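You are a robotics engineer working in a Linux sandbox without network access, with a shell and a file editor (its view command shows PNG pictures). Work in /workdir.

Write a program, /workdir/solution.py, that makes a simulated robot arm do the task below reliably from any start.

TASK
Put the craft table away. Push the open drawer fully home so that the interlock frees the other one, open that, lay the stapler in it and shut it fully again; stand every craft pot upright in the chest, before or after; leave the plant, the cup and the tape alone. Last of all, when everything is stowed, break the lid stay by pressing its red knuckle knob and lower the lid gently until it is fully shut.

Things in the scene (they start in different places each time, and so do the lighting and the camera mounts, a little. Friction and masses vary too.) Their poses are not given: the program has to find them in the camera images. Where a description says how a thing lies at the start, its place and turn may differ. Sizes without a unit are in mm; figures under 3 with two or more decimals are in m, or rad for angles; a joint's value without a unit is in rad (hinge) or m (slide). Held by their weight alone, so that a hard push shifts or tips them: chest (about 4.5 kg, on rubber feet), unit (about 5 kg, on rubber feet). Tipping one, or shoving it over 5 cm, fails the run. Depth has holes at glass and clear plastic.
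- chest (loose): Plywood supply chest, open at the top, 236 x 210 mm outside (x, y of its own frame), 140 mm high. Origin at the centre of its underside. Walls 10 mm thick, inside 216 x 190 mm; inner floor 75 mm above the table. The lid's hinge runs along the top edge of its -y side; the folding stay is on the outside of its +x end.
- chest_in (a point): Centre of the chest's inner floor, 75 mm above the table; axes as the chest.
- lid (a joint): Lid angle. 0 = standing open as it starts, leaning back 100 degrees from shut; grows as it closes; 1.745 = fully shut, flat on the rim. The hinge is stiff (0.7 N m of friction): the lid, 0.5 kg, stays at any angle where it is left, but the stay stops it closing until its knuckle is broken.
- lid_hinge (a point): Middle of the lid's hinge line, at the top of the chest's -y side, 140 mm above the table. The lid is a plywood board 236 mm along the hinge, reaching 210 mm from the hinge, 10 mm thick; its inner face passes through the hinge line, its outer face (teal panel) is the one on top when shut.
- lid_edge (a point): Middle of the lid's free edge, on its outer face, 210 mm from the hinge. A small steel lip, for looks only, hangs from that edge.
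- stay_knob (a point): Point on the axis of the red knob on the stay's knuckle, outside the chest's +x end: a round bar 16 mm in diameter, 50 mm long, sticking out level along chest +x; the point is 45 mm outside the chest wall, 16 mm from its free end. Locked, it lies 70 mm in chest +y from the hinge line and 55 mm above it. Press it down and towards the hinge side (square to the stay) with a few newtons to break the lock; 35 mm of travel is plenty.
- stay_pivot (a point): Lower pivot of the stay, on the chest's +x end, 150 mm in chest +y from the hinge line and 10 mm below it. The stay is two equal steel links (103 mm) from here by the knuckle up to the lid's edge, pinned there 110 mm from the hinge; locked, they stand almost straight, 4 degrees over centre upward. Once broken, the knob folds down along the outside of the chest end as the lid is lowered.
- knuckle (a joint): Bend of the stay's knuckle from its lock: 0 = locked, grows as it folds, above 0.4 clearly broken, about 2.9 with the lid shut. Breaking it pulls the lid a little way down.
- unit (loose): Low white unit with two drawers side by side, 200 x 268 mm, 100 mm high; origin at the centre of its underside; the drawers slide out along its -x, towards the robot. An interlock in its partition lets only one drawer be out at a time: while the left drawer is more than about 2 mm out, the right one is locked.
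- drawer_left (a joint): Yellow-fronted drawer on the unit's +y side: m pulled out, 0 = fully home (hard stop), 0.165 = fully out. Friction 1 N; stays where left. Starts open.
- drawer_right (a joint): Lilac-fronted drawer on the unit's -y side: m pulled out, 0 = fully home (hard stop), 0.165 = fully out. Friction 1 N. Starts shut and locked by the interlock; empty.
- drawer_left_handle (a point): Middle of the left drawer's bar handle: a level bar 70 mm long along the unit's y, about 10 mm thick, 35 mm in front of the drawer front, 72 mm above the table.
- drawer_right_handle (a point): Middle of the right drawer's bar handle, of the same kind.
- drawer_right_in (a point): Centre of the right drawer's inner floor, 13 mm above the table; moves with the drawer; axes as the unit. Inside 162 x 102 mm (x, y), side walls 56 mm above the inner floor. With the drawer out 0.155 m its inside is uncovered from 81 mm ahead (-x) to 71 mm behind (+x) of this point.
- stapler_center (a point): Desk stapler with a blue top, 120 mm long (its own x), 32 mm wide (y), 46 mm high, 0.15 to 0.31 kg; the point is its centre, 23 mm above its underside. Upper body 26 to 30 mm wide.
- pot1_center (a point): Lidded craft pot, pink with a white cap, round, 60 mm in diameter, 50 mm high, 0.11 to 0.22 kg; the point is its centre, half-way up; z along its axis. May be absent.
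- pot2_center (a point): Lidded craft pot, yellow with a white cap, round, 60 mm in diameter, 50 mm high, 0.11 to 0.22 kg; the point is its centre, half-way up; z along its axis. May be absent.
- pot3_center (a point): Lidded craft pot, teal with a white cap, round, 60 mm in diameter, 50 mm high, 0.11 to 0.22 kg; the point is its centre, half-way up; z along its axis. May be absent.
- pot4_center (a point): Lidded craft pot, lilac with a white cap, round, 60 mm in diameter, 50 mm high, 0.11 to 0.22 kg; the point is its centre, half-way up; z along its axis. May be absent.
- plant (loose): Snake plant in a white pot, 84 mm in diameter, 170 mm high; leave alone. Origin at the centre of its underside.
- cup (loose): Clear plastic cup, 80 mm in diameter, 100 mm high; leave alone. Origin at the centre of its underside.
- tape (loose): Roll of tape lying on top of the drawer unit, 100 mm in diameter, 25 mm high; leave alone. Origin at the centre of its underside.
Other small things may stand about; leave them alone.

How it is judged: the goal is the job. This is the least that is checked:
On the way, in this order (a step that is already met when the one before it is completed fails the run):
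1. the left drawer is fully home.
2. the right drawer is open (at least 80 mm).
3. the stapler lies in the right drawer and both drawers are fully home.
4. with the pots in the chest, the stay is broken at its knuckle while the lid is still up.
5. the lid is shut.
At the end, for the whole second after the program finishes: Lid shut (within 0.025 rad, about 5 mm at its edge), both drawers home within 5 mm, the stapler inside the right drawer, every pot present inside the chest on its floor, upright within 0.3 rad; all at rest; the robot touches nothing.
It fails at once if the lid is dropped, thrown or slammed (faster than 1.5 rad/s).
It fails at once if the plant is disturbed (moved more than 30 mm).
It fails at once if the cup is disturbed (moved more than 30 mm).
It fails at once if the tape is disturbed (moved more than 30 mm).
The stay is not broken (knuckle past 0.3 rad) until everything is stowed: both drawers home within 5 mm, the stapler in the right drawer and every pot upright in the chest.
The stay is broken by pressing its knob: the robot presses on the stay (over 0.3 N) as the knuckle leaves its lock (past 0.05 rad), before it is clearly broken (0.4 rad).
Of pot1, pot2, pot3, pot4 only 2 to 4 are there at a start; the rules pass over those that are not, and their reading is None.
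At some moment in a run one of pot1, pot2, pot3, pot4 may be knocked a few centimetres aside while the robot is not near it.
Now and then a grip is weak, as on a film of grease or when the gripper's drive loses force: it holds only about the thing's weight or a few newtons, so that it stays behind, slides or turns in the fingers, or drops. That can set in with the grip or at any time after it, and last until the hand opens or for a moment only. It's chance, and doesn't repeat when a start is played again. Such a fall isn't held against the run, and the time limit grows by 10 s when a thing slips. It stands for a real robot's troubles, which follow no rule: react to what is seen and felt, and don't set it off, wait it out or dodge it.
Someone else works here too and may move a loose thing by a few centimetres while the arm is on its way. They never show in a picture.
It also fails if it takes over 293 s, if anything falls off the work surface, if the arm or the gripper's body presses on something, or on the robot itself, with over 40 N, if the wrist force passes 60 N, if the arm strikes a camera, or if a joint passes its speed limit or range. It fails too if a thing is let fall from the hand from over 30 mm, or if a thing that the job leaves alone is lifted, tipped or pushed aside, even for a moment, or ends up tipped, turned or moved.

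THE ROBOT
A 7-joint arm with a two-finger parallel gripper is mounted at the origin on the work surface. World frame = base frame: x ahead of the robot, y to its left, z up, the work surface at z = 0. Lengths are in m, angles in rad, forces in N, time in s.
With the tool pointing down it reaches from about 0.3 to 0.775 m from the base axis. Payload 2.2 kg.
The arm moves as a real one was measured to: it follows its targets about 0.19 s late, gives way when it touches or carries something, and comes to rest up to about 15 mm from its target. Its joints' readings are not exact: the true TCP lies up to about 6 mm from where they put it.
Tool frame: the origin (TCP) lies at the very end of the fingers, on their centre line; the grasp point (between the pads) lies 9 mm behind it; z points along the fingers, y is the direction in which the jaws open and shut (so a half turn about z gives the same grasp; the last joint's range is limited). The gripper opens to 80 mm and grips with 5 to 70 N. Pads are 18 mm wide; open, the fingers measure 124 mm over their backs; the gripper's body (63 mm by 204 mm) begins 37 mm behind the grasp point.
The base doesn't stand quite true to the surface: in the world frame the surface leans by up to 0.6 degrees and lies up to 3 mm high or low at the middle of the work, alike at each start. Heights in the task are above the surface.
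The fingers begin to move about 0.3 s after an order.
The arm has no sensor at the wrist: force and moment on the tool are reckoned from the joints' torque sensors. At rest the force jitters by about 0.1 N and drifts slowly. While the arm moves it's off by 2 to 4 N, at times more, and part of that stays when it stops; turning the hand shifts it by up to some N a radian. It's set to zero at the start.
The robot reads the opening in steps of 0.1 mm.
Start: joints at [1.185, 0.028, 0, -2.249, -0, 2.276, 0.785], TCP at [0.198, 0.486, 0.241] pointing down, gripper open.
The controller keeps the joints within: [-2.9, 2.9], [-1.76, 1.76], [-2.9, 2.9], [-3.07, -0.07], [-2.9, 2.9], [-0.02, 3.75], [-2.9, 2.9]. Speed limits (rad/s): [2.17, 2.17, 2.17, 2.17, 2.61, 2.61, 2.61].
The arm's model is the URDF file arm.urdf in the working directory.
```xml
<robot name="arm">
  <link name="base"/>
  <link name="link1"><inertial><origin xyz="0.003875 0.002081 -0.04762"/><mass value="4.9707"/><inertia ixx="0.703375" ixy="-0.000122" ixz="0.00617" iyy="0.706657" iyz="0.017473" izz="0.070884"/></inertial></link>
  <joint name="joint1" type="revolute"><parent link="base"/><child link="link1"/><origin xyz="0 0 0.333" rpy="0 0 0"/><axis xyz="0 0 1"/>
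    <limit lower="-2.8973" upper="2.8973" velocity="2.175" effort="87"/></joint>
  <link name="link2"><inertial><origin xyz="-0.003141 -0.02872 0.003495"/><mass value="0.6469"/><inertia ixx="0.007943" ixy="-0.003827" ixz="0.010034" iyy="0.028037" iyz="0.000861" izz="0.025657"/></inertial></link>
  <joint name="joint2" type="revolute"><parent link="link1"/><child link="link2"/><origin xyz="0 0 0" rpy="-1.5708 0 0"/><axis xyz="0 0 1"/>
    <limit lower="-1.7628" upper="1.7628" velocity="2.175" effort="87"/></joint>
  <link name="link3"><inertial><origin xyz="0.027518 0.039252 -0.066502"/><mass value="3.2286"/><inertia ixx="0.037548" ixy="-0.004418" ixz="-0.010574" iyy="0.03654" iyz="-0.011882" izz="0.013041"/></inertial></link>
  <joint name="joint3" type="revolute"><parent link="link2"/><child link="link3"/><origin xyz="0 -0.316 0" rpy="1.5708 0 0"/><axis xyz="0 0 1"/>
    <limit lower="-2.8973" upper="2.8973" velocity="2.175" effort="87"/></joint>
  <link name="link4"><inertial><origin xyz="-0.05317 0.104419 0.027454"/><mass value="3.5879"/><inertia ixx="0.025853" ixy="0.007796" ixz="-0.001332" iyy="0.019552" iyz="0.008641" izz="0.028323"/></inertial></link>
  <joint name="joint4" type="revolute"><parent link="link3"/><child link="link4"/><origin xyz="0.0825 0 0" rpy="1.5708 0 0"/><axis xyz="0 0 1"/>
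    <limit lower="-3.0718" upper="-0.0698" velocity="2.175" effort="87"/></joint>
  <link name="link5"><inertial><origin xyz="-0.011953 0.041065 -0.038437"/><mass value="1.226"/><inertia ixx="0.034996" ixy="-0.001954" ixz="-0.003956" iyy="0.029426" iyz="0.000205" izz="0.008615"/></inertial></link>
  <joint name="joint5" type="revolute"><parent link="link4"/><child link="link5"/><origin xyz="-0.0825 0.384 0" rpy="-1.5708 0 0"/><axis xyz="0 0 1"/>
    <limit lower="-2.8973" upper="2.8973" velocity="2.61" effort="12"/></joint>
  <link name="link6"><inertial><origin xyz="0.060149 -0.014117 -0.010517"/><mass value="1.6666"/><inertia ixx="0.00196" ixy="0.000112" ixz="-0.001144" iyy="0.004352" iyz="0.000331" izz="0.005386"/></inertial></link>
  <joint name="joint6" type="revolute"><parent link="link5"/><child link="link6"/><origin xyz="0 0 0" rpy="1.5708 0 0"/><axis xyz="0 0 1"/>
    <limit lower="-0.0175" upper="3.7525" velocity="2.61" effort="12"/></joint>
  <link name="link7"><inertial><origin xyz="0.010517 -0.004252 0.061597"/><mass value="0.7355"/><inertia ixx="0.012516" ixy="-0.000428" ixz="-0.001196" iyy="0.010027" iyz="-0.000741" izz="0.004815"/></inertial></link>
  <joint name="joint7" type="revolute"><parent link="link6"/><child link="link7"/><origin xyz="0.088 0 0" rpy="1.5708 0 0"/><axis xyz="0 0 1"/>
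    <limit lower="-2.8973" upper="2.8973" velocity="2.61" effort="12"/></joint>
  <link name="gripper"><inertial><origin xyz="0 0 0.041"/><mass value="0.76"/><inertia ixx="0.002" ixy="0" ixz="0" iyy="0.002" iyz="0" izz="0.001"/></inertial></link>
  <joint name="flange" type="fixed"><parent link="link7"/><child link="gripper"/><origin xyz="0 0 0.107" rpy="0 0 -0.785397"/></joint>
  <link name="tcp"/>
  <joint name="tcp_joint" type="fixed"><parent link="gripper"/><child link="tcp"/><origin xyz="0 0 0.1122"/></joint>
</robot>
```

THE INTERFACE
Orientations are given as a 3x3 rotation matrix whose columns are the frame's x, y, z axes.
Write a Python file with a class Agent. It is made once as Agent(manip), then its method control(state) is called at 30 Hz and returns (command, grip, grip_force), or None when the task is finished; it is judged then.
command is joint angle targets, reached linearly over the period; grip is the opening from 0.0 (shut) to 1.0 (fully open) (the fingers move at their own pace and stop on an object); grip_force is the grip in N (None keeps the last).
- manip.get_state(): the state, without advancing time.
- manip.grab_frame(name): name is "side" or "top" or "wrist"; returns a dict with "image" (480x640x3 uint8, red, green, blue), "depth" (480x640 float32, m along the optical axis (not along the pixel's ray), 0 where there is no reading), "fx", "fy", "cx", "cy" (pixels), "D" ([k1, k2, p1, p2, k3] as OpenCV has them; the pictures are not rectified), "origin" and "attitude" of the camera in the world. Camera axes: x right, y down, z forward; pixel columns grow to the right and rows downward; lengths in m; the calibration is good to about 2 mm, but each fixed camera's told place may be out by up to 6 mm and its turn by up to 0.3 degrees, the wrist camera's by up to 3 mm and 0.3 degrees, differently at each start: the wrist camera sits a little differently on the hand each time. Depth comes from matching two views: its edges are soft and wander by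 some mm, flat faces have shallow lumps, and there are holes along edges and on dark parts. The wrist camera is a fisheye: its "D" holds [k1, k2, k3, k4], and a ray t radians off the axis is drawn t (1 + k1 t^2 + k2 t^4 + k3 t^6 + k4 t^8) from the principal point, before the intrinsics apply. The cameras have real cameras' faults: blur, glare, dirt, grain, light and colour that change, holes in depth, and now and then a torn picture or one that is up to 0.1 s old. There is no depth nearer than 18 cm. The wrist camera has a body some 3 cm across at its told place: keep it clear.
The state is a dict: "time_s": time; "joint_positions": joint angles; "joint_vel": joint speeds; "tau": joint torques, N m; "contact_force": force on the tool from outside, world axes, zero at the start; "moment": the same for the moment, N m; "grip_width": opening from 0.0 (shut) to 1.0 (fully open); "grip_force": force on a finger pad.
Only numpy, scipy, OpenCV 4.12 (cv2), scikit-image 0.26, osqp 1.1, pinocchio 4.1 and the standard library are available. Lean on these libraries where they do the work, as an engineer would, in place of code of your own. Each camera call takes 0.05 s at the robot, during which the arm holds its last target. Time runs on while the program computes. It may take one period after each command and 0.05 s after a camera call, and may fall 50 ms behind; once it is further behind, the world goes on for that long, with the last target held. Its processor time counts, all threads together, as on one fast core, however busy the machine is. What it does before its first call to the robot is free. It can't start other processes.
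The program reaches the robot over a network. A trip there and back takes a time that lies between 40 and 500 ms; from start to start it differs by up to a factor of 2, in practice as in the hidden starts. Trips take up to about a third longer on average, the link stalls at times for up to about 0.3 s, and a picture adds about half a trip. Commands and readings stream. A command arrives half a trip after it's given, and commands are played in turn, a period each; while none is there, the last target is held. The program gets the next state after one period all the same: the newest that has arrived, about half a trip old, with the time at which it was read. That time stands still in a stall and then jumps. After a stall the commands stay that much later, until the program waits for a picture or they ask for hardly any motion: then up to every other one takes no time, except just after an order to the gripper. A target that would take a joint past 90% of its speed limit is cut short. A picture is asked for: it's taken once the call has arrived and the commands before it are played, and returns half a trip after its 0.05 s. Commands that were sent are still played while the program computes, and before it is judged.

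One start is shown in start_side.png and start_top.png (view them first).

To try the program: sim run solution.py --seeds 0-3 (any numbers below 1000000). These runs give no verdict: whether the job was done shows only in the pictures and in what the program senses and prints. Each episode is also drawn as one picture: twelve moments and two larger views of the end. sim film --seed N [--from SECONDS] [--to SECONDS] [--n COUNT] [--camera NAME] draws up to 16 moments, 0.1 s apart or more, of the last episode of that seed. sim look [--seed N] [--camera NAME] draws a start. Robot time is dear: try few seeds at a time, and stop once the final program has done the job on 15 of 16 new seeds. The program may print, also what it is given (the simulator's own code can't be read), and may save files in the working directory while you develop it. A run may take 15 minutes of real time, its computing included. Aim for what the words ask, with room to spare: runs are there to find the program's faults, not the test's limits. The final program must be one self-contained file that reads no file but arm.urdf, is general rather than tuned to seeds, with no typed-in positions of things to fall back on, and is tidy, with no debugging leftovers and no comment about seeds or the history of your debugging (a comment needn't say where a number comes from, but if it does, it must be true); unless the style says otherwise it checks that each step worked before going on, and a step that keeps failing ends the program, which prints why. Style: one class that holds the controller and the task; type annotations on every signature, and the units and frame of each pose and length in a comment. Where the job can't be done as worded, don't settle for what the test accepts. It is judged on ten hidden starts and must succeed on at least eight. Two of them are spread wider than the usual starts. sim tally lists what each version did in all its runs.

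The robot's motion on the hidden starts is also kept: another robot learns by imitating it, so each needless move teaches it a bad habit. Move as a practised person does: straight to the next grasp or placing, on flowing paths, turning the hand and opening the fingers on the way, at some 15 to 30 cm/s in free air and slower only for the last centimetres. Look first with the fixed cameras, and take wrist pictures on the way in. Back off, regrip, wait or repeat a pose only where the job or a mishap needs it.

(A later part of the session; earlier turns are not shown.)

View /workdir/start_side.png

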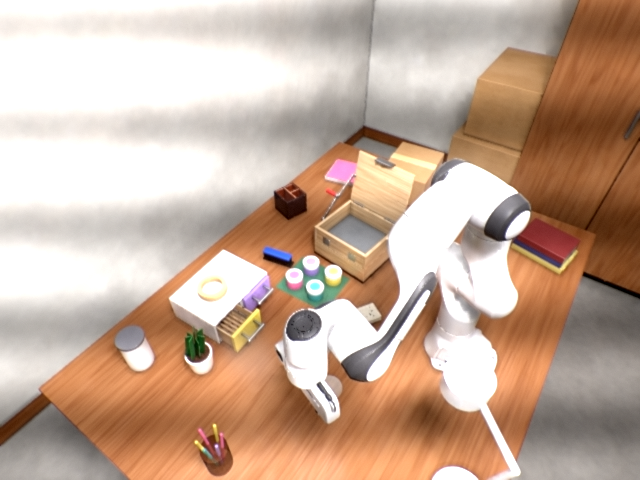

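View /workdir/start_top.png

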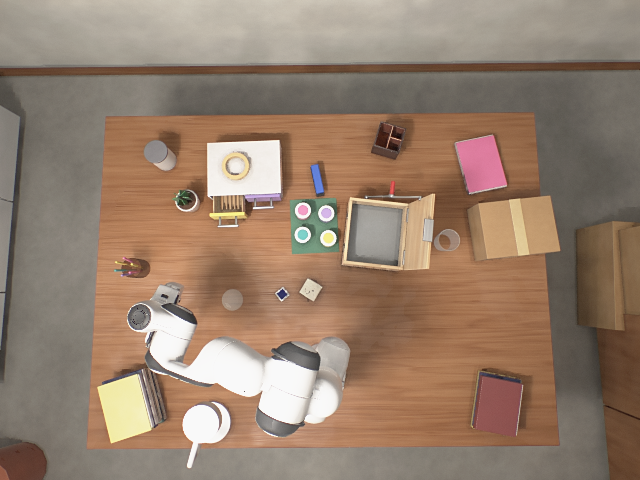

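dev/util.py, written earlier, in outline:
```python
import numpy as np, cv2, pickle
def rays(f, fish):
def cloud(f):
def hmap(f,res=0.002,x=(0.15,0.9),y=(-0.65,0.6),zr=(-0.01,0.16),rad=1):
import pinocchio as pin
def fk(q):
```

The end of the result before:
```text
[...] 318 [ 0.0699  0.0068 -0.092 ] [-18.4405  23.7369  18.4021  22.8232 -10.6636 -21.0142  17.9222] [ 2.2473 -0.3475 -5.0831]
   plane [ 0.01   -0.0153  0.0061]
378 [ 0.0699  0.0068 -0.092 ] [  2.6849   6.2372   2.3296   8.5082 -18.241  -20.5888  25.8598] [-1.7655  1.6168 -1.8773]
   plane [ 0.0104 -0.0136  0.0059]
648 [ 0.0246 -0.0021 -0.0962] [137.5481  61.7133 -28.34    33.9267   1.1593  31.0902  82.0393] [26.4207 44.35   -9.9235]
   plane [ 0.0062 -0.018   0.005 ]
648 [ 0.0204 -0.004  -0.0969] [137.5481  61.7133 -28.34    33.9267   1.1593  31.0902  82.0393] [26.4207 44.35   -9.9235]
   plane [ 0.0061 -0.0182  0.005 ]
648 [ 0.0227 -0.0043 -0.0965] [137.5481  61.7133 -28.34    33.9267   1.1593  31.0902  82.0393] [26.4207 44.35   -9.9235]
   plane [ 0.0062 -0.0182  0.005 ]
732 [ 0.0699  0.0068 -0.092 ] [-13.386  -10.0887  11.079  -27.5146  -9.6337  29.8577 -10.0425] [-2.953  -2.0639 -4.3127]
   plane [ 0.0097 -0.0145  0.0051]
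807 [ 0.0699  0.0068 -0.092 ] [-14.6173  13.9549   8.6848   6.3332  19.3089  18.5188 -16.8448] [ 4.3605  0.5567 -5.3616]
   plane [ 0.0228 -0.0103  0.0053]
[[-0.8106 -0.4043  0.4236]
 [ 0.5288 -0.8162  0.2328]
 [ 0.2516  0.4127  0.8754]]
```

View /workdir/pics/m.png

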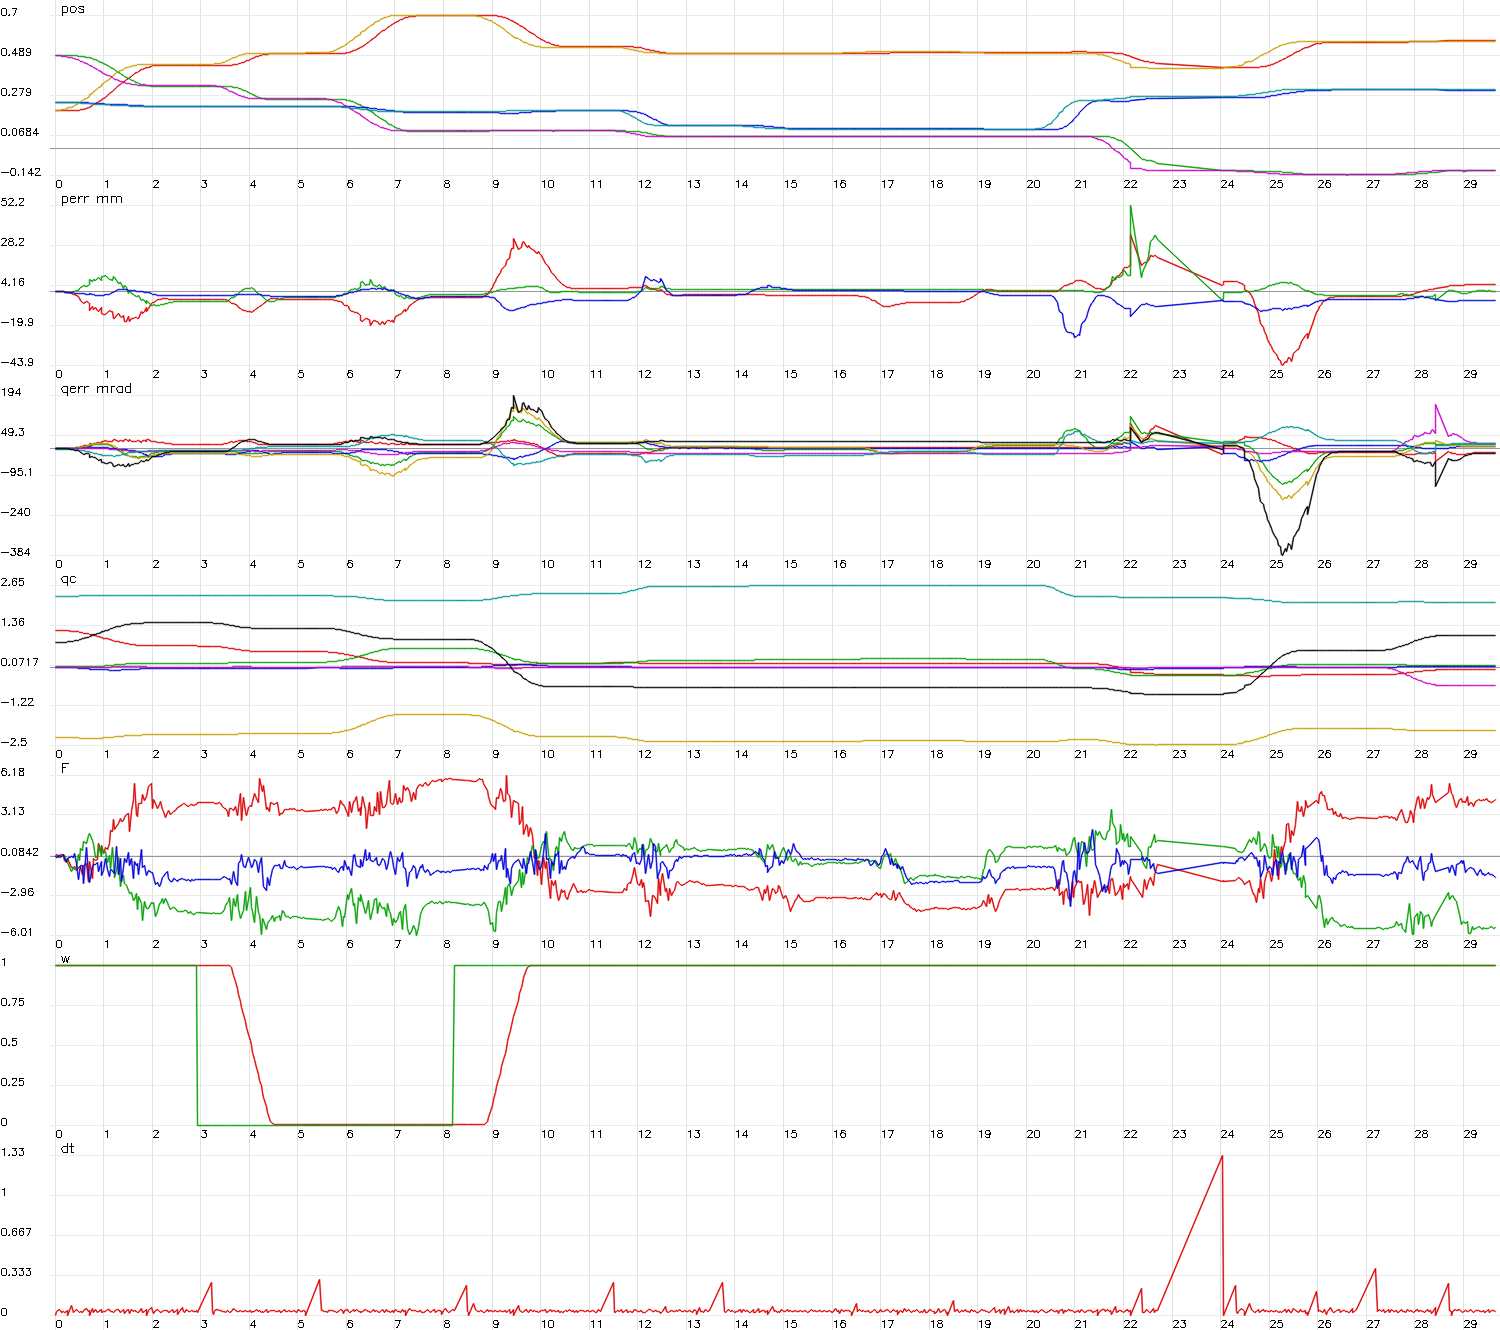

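```bash
cd /workdir; cat > dev/v4.py <<'E'
from util import *
from scipy.optimize import least_squares
np.set_printoptions(precision=3,suppress=True,linewidth=160)
log,fr=pickle.load(open('data/explore.pkl','rb'))
t=np.array([l[0]['time_s'] for l in log]);q=np.array([l[0]['joint_positions'] for l in log]);qc=np.array([l[1] for l in log])
Kx=np.diag([750,750,750,15,15,15.]);Kq=np.diag([40,30,50,25,35,25,10.])
T=[];E=[]
for i in range(len(t)):
    J=pin.computeFrameJacobian(model,data,q[i],fid,pin.LOCAL_WORLD_ALIGNED)
    Tt=fk(q[i]); r=-Tt.rotation[:,2]*0.1122
    J=J.copy(); J[:3]+=np.cross(J[3:].T,r).T
    K=J.T@Kx@J+Kq; T.append(K@(qc[i]-q[i]))
T=np.array(T)
for i in [89,149,233,317,377,450,510,570,731,806]:
    dq=qc[i]-qc[i-45]
    print(i,T[i],np.sign(dq)*(abs(dq)>.005), (log[i][0]['tau']-pin.computeGeneralizedGravity(model,data,q[i])))
E
python3 dev/v4.py
cat > dev/v5.py <<'E'
from util import *
log,fr=pickle.load(open('data/explore.pkl','rb'))
def view(f,c,yaw,half,zr,res=0.0005):
    P=cloud(f).reshape(-1,3);P=P[np.isfinite(P[:,2])]
    m=abs(P[:,2])<.02
    for k in range(3):
        A=np.c_[P[:,0]-.5,P[:,1],np.ones(len(P))]; w=np.linalg.lstsq(A[m],P[m,2],rcond=None)[0]; m=abs(A@w-P[:,2])<.003
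    P[:,2]-=A@w
    R=np.array([[np.cos(yaw),-np.sin(yaw)],[np.sin(yaw),np.cos(yaw)]]); P[:,:2]=(P[:,:2]-c)@R
    P=P[(abs(P[:,0])<half)&(abs(P[:,1])<half)&(P[:,2]>zr[0])]; P=P[np.argsort(P[:,2])]
    n=int(2*half/res); col=cv2.applyColorMap(np.clip((P[:,2]-zr[0])/(zr[1]-zr[0])*255,0,255).astype(np.uint8)[:,None],cv2.COLORMAP_TURBO)[:,0]
    a=np.zeros((n+1,n+1,3),np.uint8);h=int(zr[1]/res)+10;b=np.zeros((h+1,n+1,3),np.uint8);c2=b.copy()
    for im in (a,b,c2):
        im[:,::20]=50
    a[::20]=50;b[h::-20]=50;c2[h::-20]=50
    X=((P[:,0]+half)/res).astype(int);Y=((P[:,1]+half)/res).astype(int);Z=np.clip(h-(P[:,2]/res).astype(int),0,h)
    a[n-Y,X]=col;b[Z,X]=col;c2[Z,Y]=col
    return np.vstack([a,b,c2])
def pad(l):
    H=max(x.shape[0] for x in l); return np.hstack([np.pad(x,((0,H-x.shape[0]),(0,5),(0,0))) for x in l])
cv2.imwrite('pics/m.png',pad([view(fr[1][2],[.53,.30],0.1,.15,(.005,.11)),view(fr[2][2],[.716,.094],-.25,.08,(.003,.06)),view(fr[3][2],[.5,.06],0,.06,(.003,.06)),view(fr[4][2],[.716,.094],-.25,.08,(.003,.06))]))
cv2.imwrite('pics/m2.png',pad([view(fr[-2][2],[.5,-.22],-.19,.15,(.01,.3))]))
E
python3 dev/v5.py
```

View /workdir/pics/m.png

View /workdir/pics/m2.png

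```text
89 [-0.373 -0.79   1.204  2.592  0.465  0.993  0.284] [-1.  1.  1.  1. -0. -0.  1.] [ 3.057 -1.194  4.735  2.24   1.239  0.713  0.089]
149 [-0.481 -0.854  0.869  2.59   0.192  0.508 -0.276] [-1.  1.  1.  1. -0. -1. -1.] [ 3.291 -0.594  4.756  1.604  0.931  0.021 -0.474]
233 [-0.82  -1.024  0.727  2.483  0.429 -0.312 -0.305] [-1.  1.  1.  1. -1. -1. -1.] [ 3.105  0.01   4.472 -0.053  1.09  -1.996 -0.573]
317 [ 1.022 -3.033 -0.611  0.235  0.302  0.811 -0.341] [ 1. -1. -1. -1.  1.  1. -1.] [ 0.625 -2.526 -1.063  1.216  0.062  1.507 -0.308]
377 [-1.089 -1.136 -1.09   0.424  0.68   0.867 -0.341] [-1.  1. -1. -1.  0.  1. -1.] [-0.654 -1.337 -0.717  1.405  0.554  1.389 -0.327]
450 [-1.236  0.028 -0.993  0.05   0.649  0.817 -0.329] [-0.  1.  0.  0. -0.  1.  0.] [-0.442 -1.064 -0.165  1.969  0.626  1.701 -0.234]
510 [-1.235 -0.187 -1.008  1.939  0.645  0.79  -0.342] [-0.  1. -0.  1.  0. -1. -0.] [-0.023 -2.108  0.283  4.177  0.758  1.823 -0.23 ]
570 [-0.688 -1.164 -0.496 -0.204  0.613  0.803 -0.317] [ 0. -1.  0. -1. -0.  1.  0.] [-0.594 -1.936 -0.469  1.437  0.487  1.494 -0.324]
731 [ 1.133 -1.122  0.042  2.643  0.594 -0.339  0.291] [ 1.  1. -1.  1.  0. -1.  1.] [ 3.906 -0.851  2.858  0.565  1.439 -1.702  0.134]
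806 [ 0.995 -2.416 -0.063  0.583 -0.885 -0.613  0.248] [ 1.  0. -1. -1. -1. -1.  1.] [ 3.785 -1.883  2.726 -1.048  0.103 -1.129  0.06 ]
```

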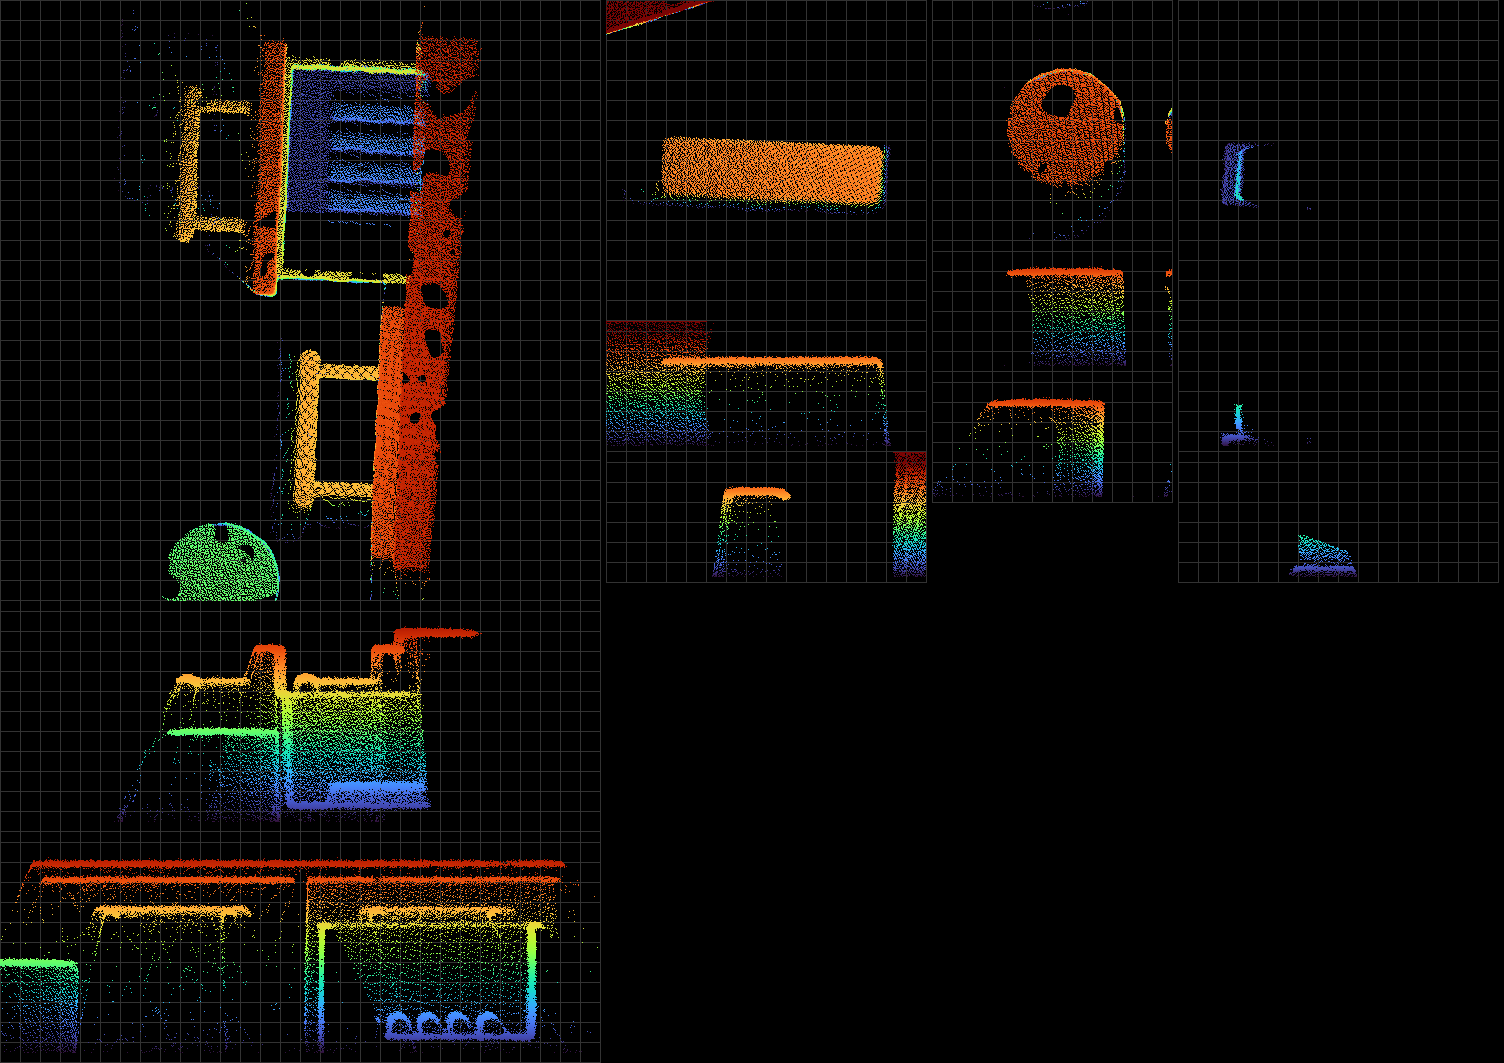

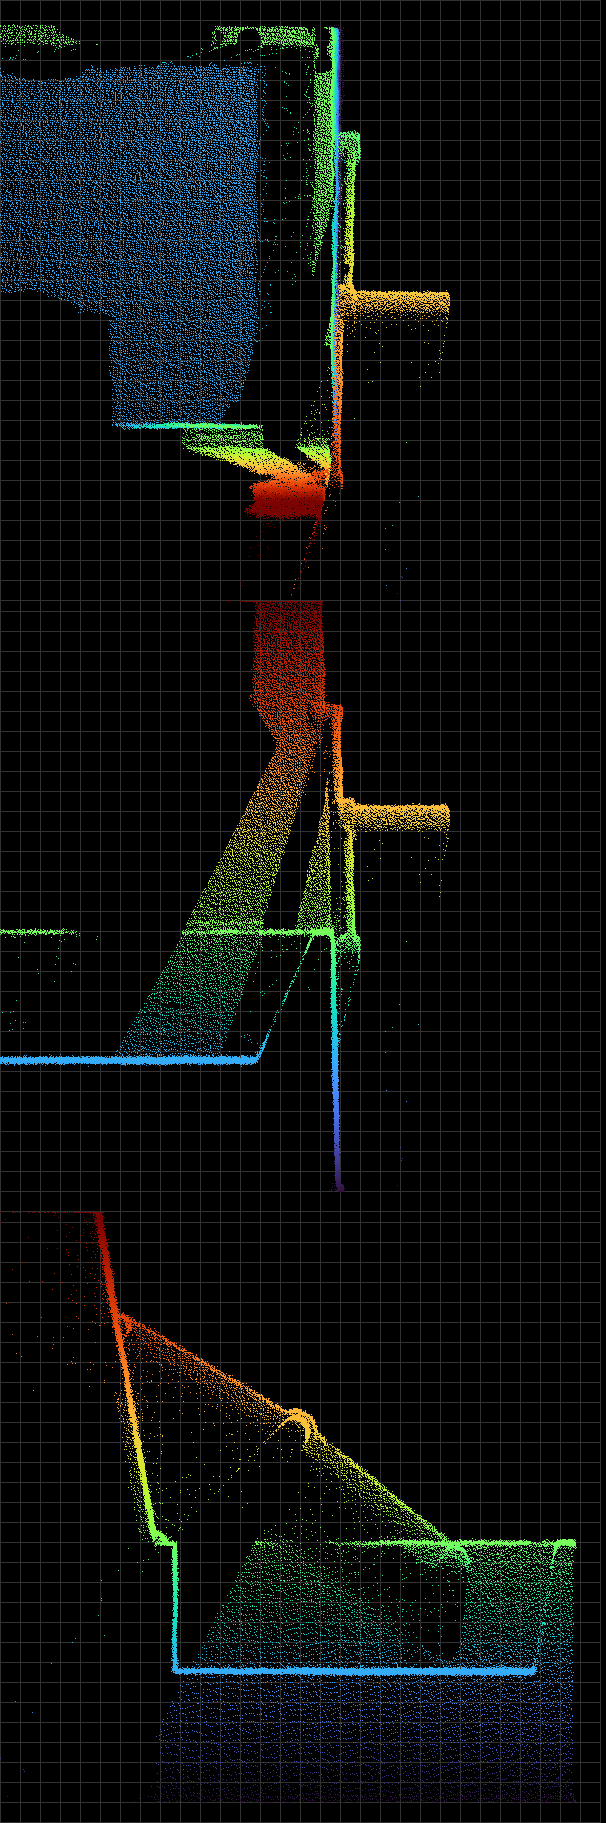

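```bash
cd /workdir; cat > dev/perc.py <<'E'
import numpy as np, cv2, pickle, time
maps={}
def prepare(name,frame):
    K=np.array([[frame['fx'],0,frame['cx']],[0,frame['fy'],frame['cy']],[0,0,1]])
    wrist=name=='wrist'
    K2=K.copy()
    if wrist: K2[0,0]=K2[1,1]=.8*K[0,0]
    if name not in maps:
        und=cv2.fisheye.initUndistortRectifyMap if wrist else cv2.initUndistortRectifyMap
        u,v=np.meshgrid(np.arange(640),np.arange(480))
        maps[name]=(und(K,np.array(frame['D']),np.eye(3),K2,(640,480),cv2.CV_32FC1),(np.dstack([u,v,np.ones_like(u)])@np.linalg.inv(K2).T).astype(np.float32))
    m,rays=maps[name]
    depth=cv2.remap(cv2.medianBlur(frame['depth'],3),*m,cv2.INTER_NEAREST); depth[depth<=0]=np.nan
    R,o=frame['attitude'],frame['origin']
    P=cv2.transform(rays*depth[...,None],np.c_[R,o])
    S=P[::6,::6].reshape(-1,3); S=S[(abs(S[:,2])<.03)&(S[:,0]>.1)&(S[:,0]<.9)&(abs(S[:,1])<.65)]
    A=np.c_[S[:,:2],np.ones(len(S))]; w=np.array([0,0,np.median(S[:,2])])
    tol=.005 if wrist else .016
    for g in (2,1,.7):
        k=abs(A@w-S[:,2])<g*tol; w=np.linalg.lstsq(A[k],S[k,2],rcond=None)[0]
    P[...,2]-=P[...,0]*w[0]+P[...,1]*w[1]+w[2]
    lift=np.eye(4); lift[2]=[w[0],w[1],1,w[2]]
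    return dict(P=P,proj=K2@np.c_[R.T,-R.T@o]@lift,tol=tol,plane=w,rgb=cv2.remap(frame['image'],*m,cv2.INTER_LINEAR))
def evidence(views,h,G,size):
    out=np.zeros(size[::-1],np.float32)
    for v in views:
        d=v['P'][...,2]-h
        e=(abs(d)<=v['tol']).astype(np.float32)-(d<-v['tol'])
        out+=cv2.warpPerspective(e,v['proj']@np.array([[1,0,0],[0,1,0],[0,0,h],[0,0,1]])@G,size,flags=cv2.INTER_LINEAR|cv2.WARP_INVERSE_MAP)
    return np.clip(out,-1,1)
def se2(p): c,s=np.cos(p[2]),np.sin(p[2]); return np.array([[c,-s,p[0]],[s,c,p[1]],[0,0,1]])
def box(x,y,cx,cy,hx,hy,r=0):
    dx,dy=abs(x-cx)-hx+r,abs(y-cy)-hy+r
    return np.hypot(np.maximum(dx,0),np.maximum(dy,0))+np.minimum(np.maximum(dx,dy),0)-r
UNIT=[(.1,[(0,0,.1,.134)],[],.025)]
CHEST=[(.075,[(0,0,.108,.095)],[],.025),(.14,[(0,0,.118,.105)],[(0,0,.108,.095)],.02)]
DRAWER=[(.092,[(.041,0,.006,.063)],[],.012),(.076,[(0,0,.005,.039),(.018,.029,.017,.004),(.018,-.029,.017,.004)],[],.01)]
POT=[(.05,[(0,0,.03,.03,.03)],[],.012)]
STAP=[(.046,[(0,0,.055,.0145)],[],.012)]
def scores(views,model,guess,reach,yaws,res):
    ext=max(np.hypot(abs(b[0])+b[2],abs(b[1])+b[3])+s[3] for s in model for b in s[1])
    n=int(ext/res)+1; rx,ry=(int(r/res)+1 for r in reach)
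    G=se2(guess)@np.array([[res,0,-(n+rx)*res],[0,res,-(n+ry)*res],[0,0,1]])
    ev=[evidence(views,s[0],G,(2*(n+rx)+1,2*(n+ry)+1)) for s in model]
    gx,gy=np.meshgrid(*[np.arange(-n,n+1,dtype=np.float32)*res]*2)
    T=[]
    for h,sol,hol,band in model:
        d=np.min([box(gx,gy,*b) for b in sol],0)
        for b in hol: d=np.maximum(d,-box(gx,gy,*b))
        t=(np.clip(-2*d/res,-1,1)*(d<band)).astype(np.float32)
        t[t>0]/=2*t[t>0].sum()*len(model); t[t<0]/=-2*t[t<0].sum()*len(model); T.append(t)
    out=[]
    for a in yaws:
        M=cv2.getRotationMatrix2D((n,n),-np.degrees(a),1)
        out.append(sum(cv2.matchTemplate(e,cv2.warpAffine(t,M,t.shape),cv2.TM_CCORR) for e,t in zip(ev,T)))
    return np.array(out),(rx,ry)
def fit(views,model,guess,reach,turn,step,res):
    yaws=np.arange(-round(turn/step),round(turn/step)+1)*step
    S,(rx,ry)=scores(views,model,guess,reach,yaws,res)
    k,j,i=np.unravel_index(S.argmax(),S.shape)
    p=se2(guess)@[(i-rx)*res,(j-ry)*res,1]
    return np.array([p[0],p[1],guess[2]+yaws[k]]),S.max()
def comp(a,b): p=se2(a)@[b[0],b[1],1]; return np.array([p[0],p[1],a[2]+b[2]])
def rel(a,b): p=np.linalg.inv(se2(a))@[b[0],b[1],1]; return np.array([p[0],p[1],b[2]-a[2]])
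if __name__=='__main__':
  np.set_printoptions(precision=3,suppress=True,linewidth=200)
  import glob
  for fn in sorted(glob.glob('data/start*.pkl')):
    d=pickle.load(open(fn,'rb')); t=time.process_time()
    V=[prepare(c,d[c,0]) for c in ('top','side')]
    u,su=fit(V,UNIT,[.55,0,0],(.3,.6),.8,.08,.008); u,su=fit(V[:1],UNIT,u,(.02,.02),.08,.02,.003)
    c,sc=fit(V,CHEST,[.55,0,0],(.3,.6),.8,.08,.008); c,sc=fit(V[:1],CHEST,c,(.02,.02),.08,.02,.003)
    s,ss=fit(V,STAP,[.55,0,0],(.3,.6),1.57,.13,.005)
    l,sl=fit(V[:1],DRAWER,comp(u,[-.147-.085,.0655,0]),(.085,.005),0,1,.003)
    S,(rx,ry)=scores(V,POT,[.55,0,0],(.3,.6),[0],.004); S=S[0]; pots=[]
    for k in range(6):
        j,i=np.unravel_index(S.argmax(),S.shape); pots.append((.55+(i-rx)*.004,(j-ry)*.004,S.max())); cv2.circle(S,(int(i),int(j)),13,-1,-1)
    t=time.process_time()-t
    P=V[0]['P'].reshape(-1,3); L=(P[:,:2]-u[:2])@se2(u)[:2,:2]
    m=(P[:,2]>.117)&(P[:,2]<.14)&(abs(L[:,0])<.1)&(abs(L[:,1])<.13); tape=np.median(L[m],0)
    m=(P[:,2]>.09)&(P[:,2]<.2)&(L[:,1]>.15)&(L[:,1]<.33)&(L[:,0]<.0)&(L[:,0]>-.3)
    print(fn[-6:-4],'%.2f'%t,'U',u,'%.2f'%su,'C',c,'%.2f'%sc,'S',s,'%.2f'%ss,'out %.3f %.2f'%(-.147-rel(u,l)[0],sl))
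    print('     tape',tape,'plant',np.median(L[m],0),np.percentile(L[m,1],2).round(3),'stap in U',rel(u,s),'pots',np.array(pots)[:,2])
  log,fr=pickle.load(open('data/explore.pkl','rb'))
  for i in (5,6,7,10,11):
    t=time.process_time();v=prepare('wrist',fr[i][2]);t1=time.process_time(); print(fit([v],CHEST,[.404,-.18,-.19],(.05,.05),.08,.01,.002),t1-t,time.process_time()-t1)
  for i in (0,1):
    v=prepare('wrist',fr[i][2]); 
    for g in ([.47,.36,.1],[.54,.24,.1]): print(fit([v],DRAWER,g,(.04,.04),.08,.005,.001))
E
OMP_NUM_THREADS=1 python3 dev/perc.py
```

```text
00 0.85 U [0.679 0.317 0.06 ] 0.86 C [ 0.406 -0.167 -0.16 ] 0.48 S [ 0.705  0.1   -0.26 ] 0.84 out 0.067 0.45
     tape [ 0.007 -0.039] plant [-0.068  0.215] 0.195 stap in U [ 0.013 -0.218 -0.32 ] pots [0.897 0.793 0.746 0.433 0.42  0.359]
01 0.29 U [0.624 0.382 0.   ] 0.89 C [ 0.446 -0.195  0.16 ] 0.58 S [0.665 0.045 0.65 ] 0.86 out 0.082 0.41
     tape [-0.012  0.017] plant [-0.293  0.286] 0.27 stap in U [ 0.041 -0.337  0.65 ] pots [0.863 0.857 0.447 0.446 0.4   0.385]
02 0.27 U [ 0.614  0.32  -0.08 ] 0.88 C [ 0.484 -0.252 -0.16 ] 0.55 S [ 0.675 -0.045  0.   ] 0.73 out 0.115 0.40
     tape [ 0.015 -0.057] plant [-0.022  0.212] 0.188 stap in U [ 0.09  -0.359  0.08 ] pots [0.854 0.842 0.828 0.818 0.426 0.41 ]
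03 0.26 U [ 0.659  0.309 -0.12 ] 0.89 C [ 0.447 -0.25  -0.16 ] 0.56 S [ 0.71   0.055 -0.13 ] 0.60 out 0.064 0.37
     tape [ 0.036 -0.011] plant [-0.126  0.194] 0.176 stap in U [ 0.081 -0.246 -0.01 ] pots [0.782 0.744 0.691 0.374 0.356 0.344]
04 0.27 U [ 0.625  0.258 -0.06 ] 0.85 C [ 0.374 -0.232  0.   ] 0.54 S [ 0.715 -0.06   0.26 ] 0.76 out 0.112 0.32
     tape [ 0.024 -0.028] plant [-0.079  0.231] 0.21 stap in U [ 0.109 -0.312  0.32 ] pots [0.808 0.798 0.473 0.395 0.394 0.384]
05 0.28 U [ 0.606  0.229 -0.16 ] 0.82 C [ 0.379 -0.262 -0.08 ] 0.54 S [ 0.65 -0.09 -0.39] 0.84 out 0.046 0.20
     tape [0.008 0.002] plant [-0.041  0.277] 0.263 stap in U [ 0.095 -0.308 -0.23 ] pots [0.891 0.824 0.815 0.814 0.442 0.385]
06 0.27 U [ 0.659  0.365 -0.04 ] 0.87 C [ 0.497 -0.171 -0.04 ] 0.56 S [0.695 0.115 0.39 ] 0.75 out 0.055 0.31
     tape [0.02  0.013] plant [-0.035  0.234] 0.211 stap in U [ 0.046 -0.248  0.43 ] pots [0.821 0.755 0.521 0.378 0.374 0.357]
07 0.26 U [0.604 0.375 0.08 ] 0.88 C [ 0.409 -0.315 -0.08 ] 0.56 S [ 0.61   0.055 -0.39 ] 0.85 out 0.055 0.43
     tape [0.021 0.006] plant [-0.112  0.24 ] 0.221 stap in U [-0.019 -0.319 -0.47 ] pots [0.924 0.89  0.83  0.438 0.367 0.361]
08 0.31 U [ 0.625  0.219 -0.04 ] 0.88 C [ 0.406 -0.323  0.12 ] 0.46 S [ 0.635 -0.145 -0.39 ] 0.89 out 0.067 0.39
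     tape [ 0.    -0.013] plant [-0.038  0.279] 0.267 stap in U [ 0.025 -0.363 -0.35 ] pots [0.863 0.748 0.438 0.422 0.361 0.32 ]
09 0.25 U [0.641 0.366 0.12 ] 0.83 C [ 0.39  -0.283  0.08 ] 0.56 S [ 0.675  0.01  -0.65 ] 0.84 out 0.070 0.47
     tape [-0.005  0.021] plant [-0.122  0.22 ] 0.194 stap in U [-0.009 -0.357 -0.77 ] pots [0.813 0.784 0.779 0.739 0.394 0.352]
10 0.26 U [0.61  0.319 0.08 ] 0.90 C [ 0.488 -0.177 -0.1  ] 0.53 S [ 0.685  0.065 -0.39 ] 0.78 out 0.088 0.49
     tape [-0.006 -0.035] plant [-0.116  0.201] 0.181 stap in U [ 0.055 -0.259 -0.47 ] pots [0.876 0.798 0.387 0.361 0.352 0.325]
11 0.25 U [ 0.662  0.208 -0.08 ] 0.82 C [ 0.422 -0.267 -0.16 ] 0.58 S [ 0.66  -0.065  0.   ] 0.72 out 0.049 0.42
     tape [0.049 0.009] plant [-0.149  0.309] 0.296 stap in U [ 0.02  -0.272  0.08 ] pots [0.754 0.743 0.444 0.404 0.404 0.382]
(array([ 0.403, -0.174, -0.21 ]), np.float32(0.4811445)) 0.7341628880000002 0.3405209490000001
(array([ 0.405, -0.174, -0.19 ]), np.float32(0.49162883)) 0.06599774699999905 0.34006988900000046
(array([ 0.405, -0.174, -0.19 ]), np.float32(0.48675287)) 0.013355837000000648 0.33505629999999975
(array([ 0.406, -0.172, -0.19 ]), np.float32(0.25603703)) 0.012982463000000166 0.33590458599999984
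(array([ 0.408, -0.169, -0.19 ]), np.float32(0.29768714)) 0.013328175999999914 0.3537643740000007
(array([0.465, 0.362, 0.05 ]), np.float32(0.802564))
(array([0.536, 0.238, 0.045]), np.float32(0.4313151))
(array([0.468, 0.362, 0.05 ]), np.float32(0.77275914))
(array([0.539, 0.237, 0.05 ]), np.float32(0.731214))
```

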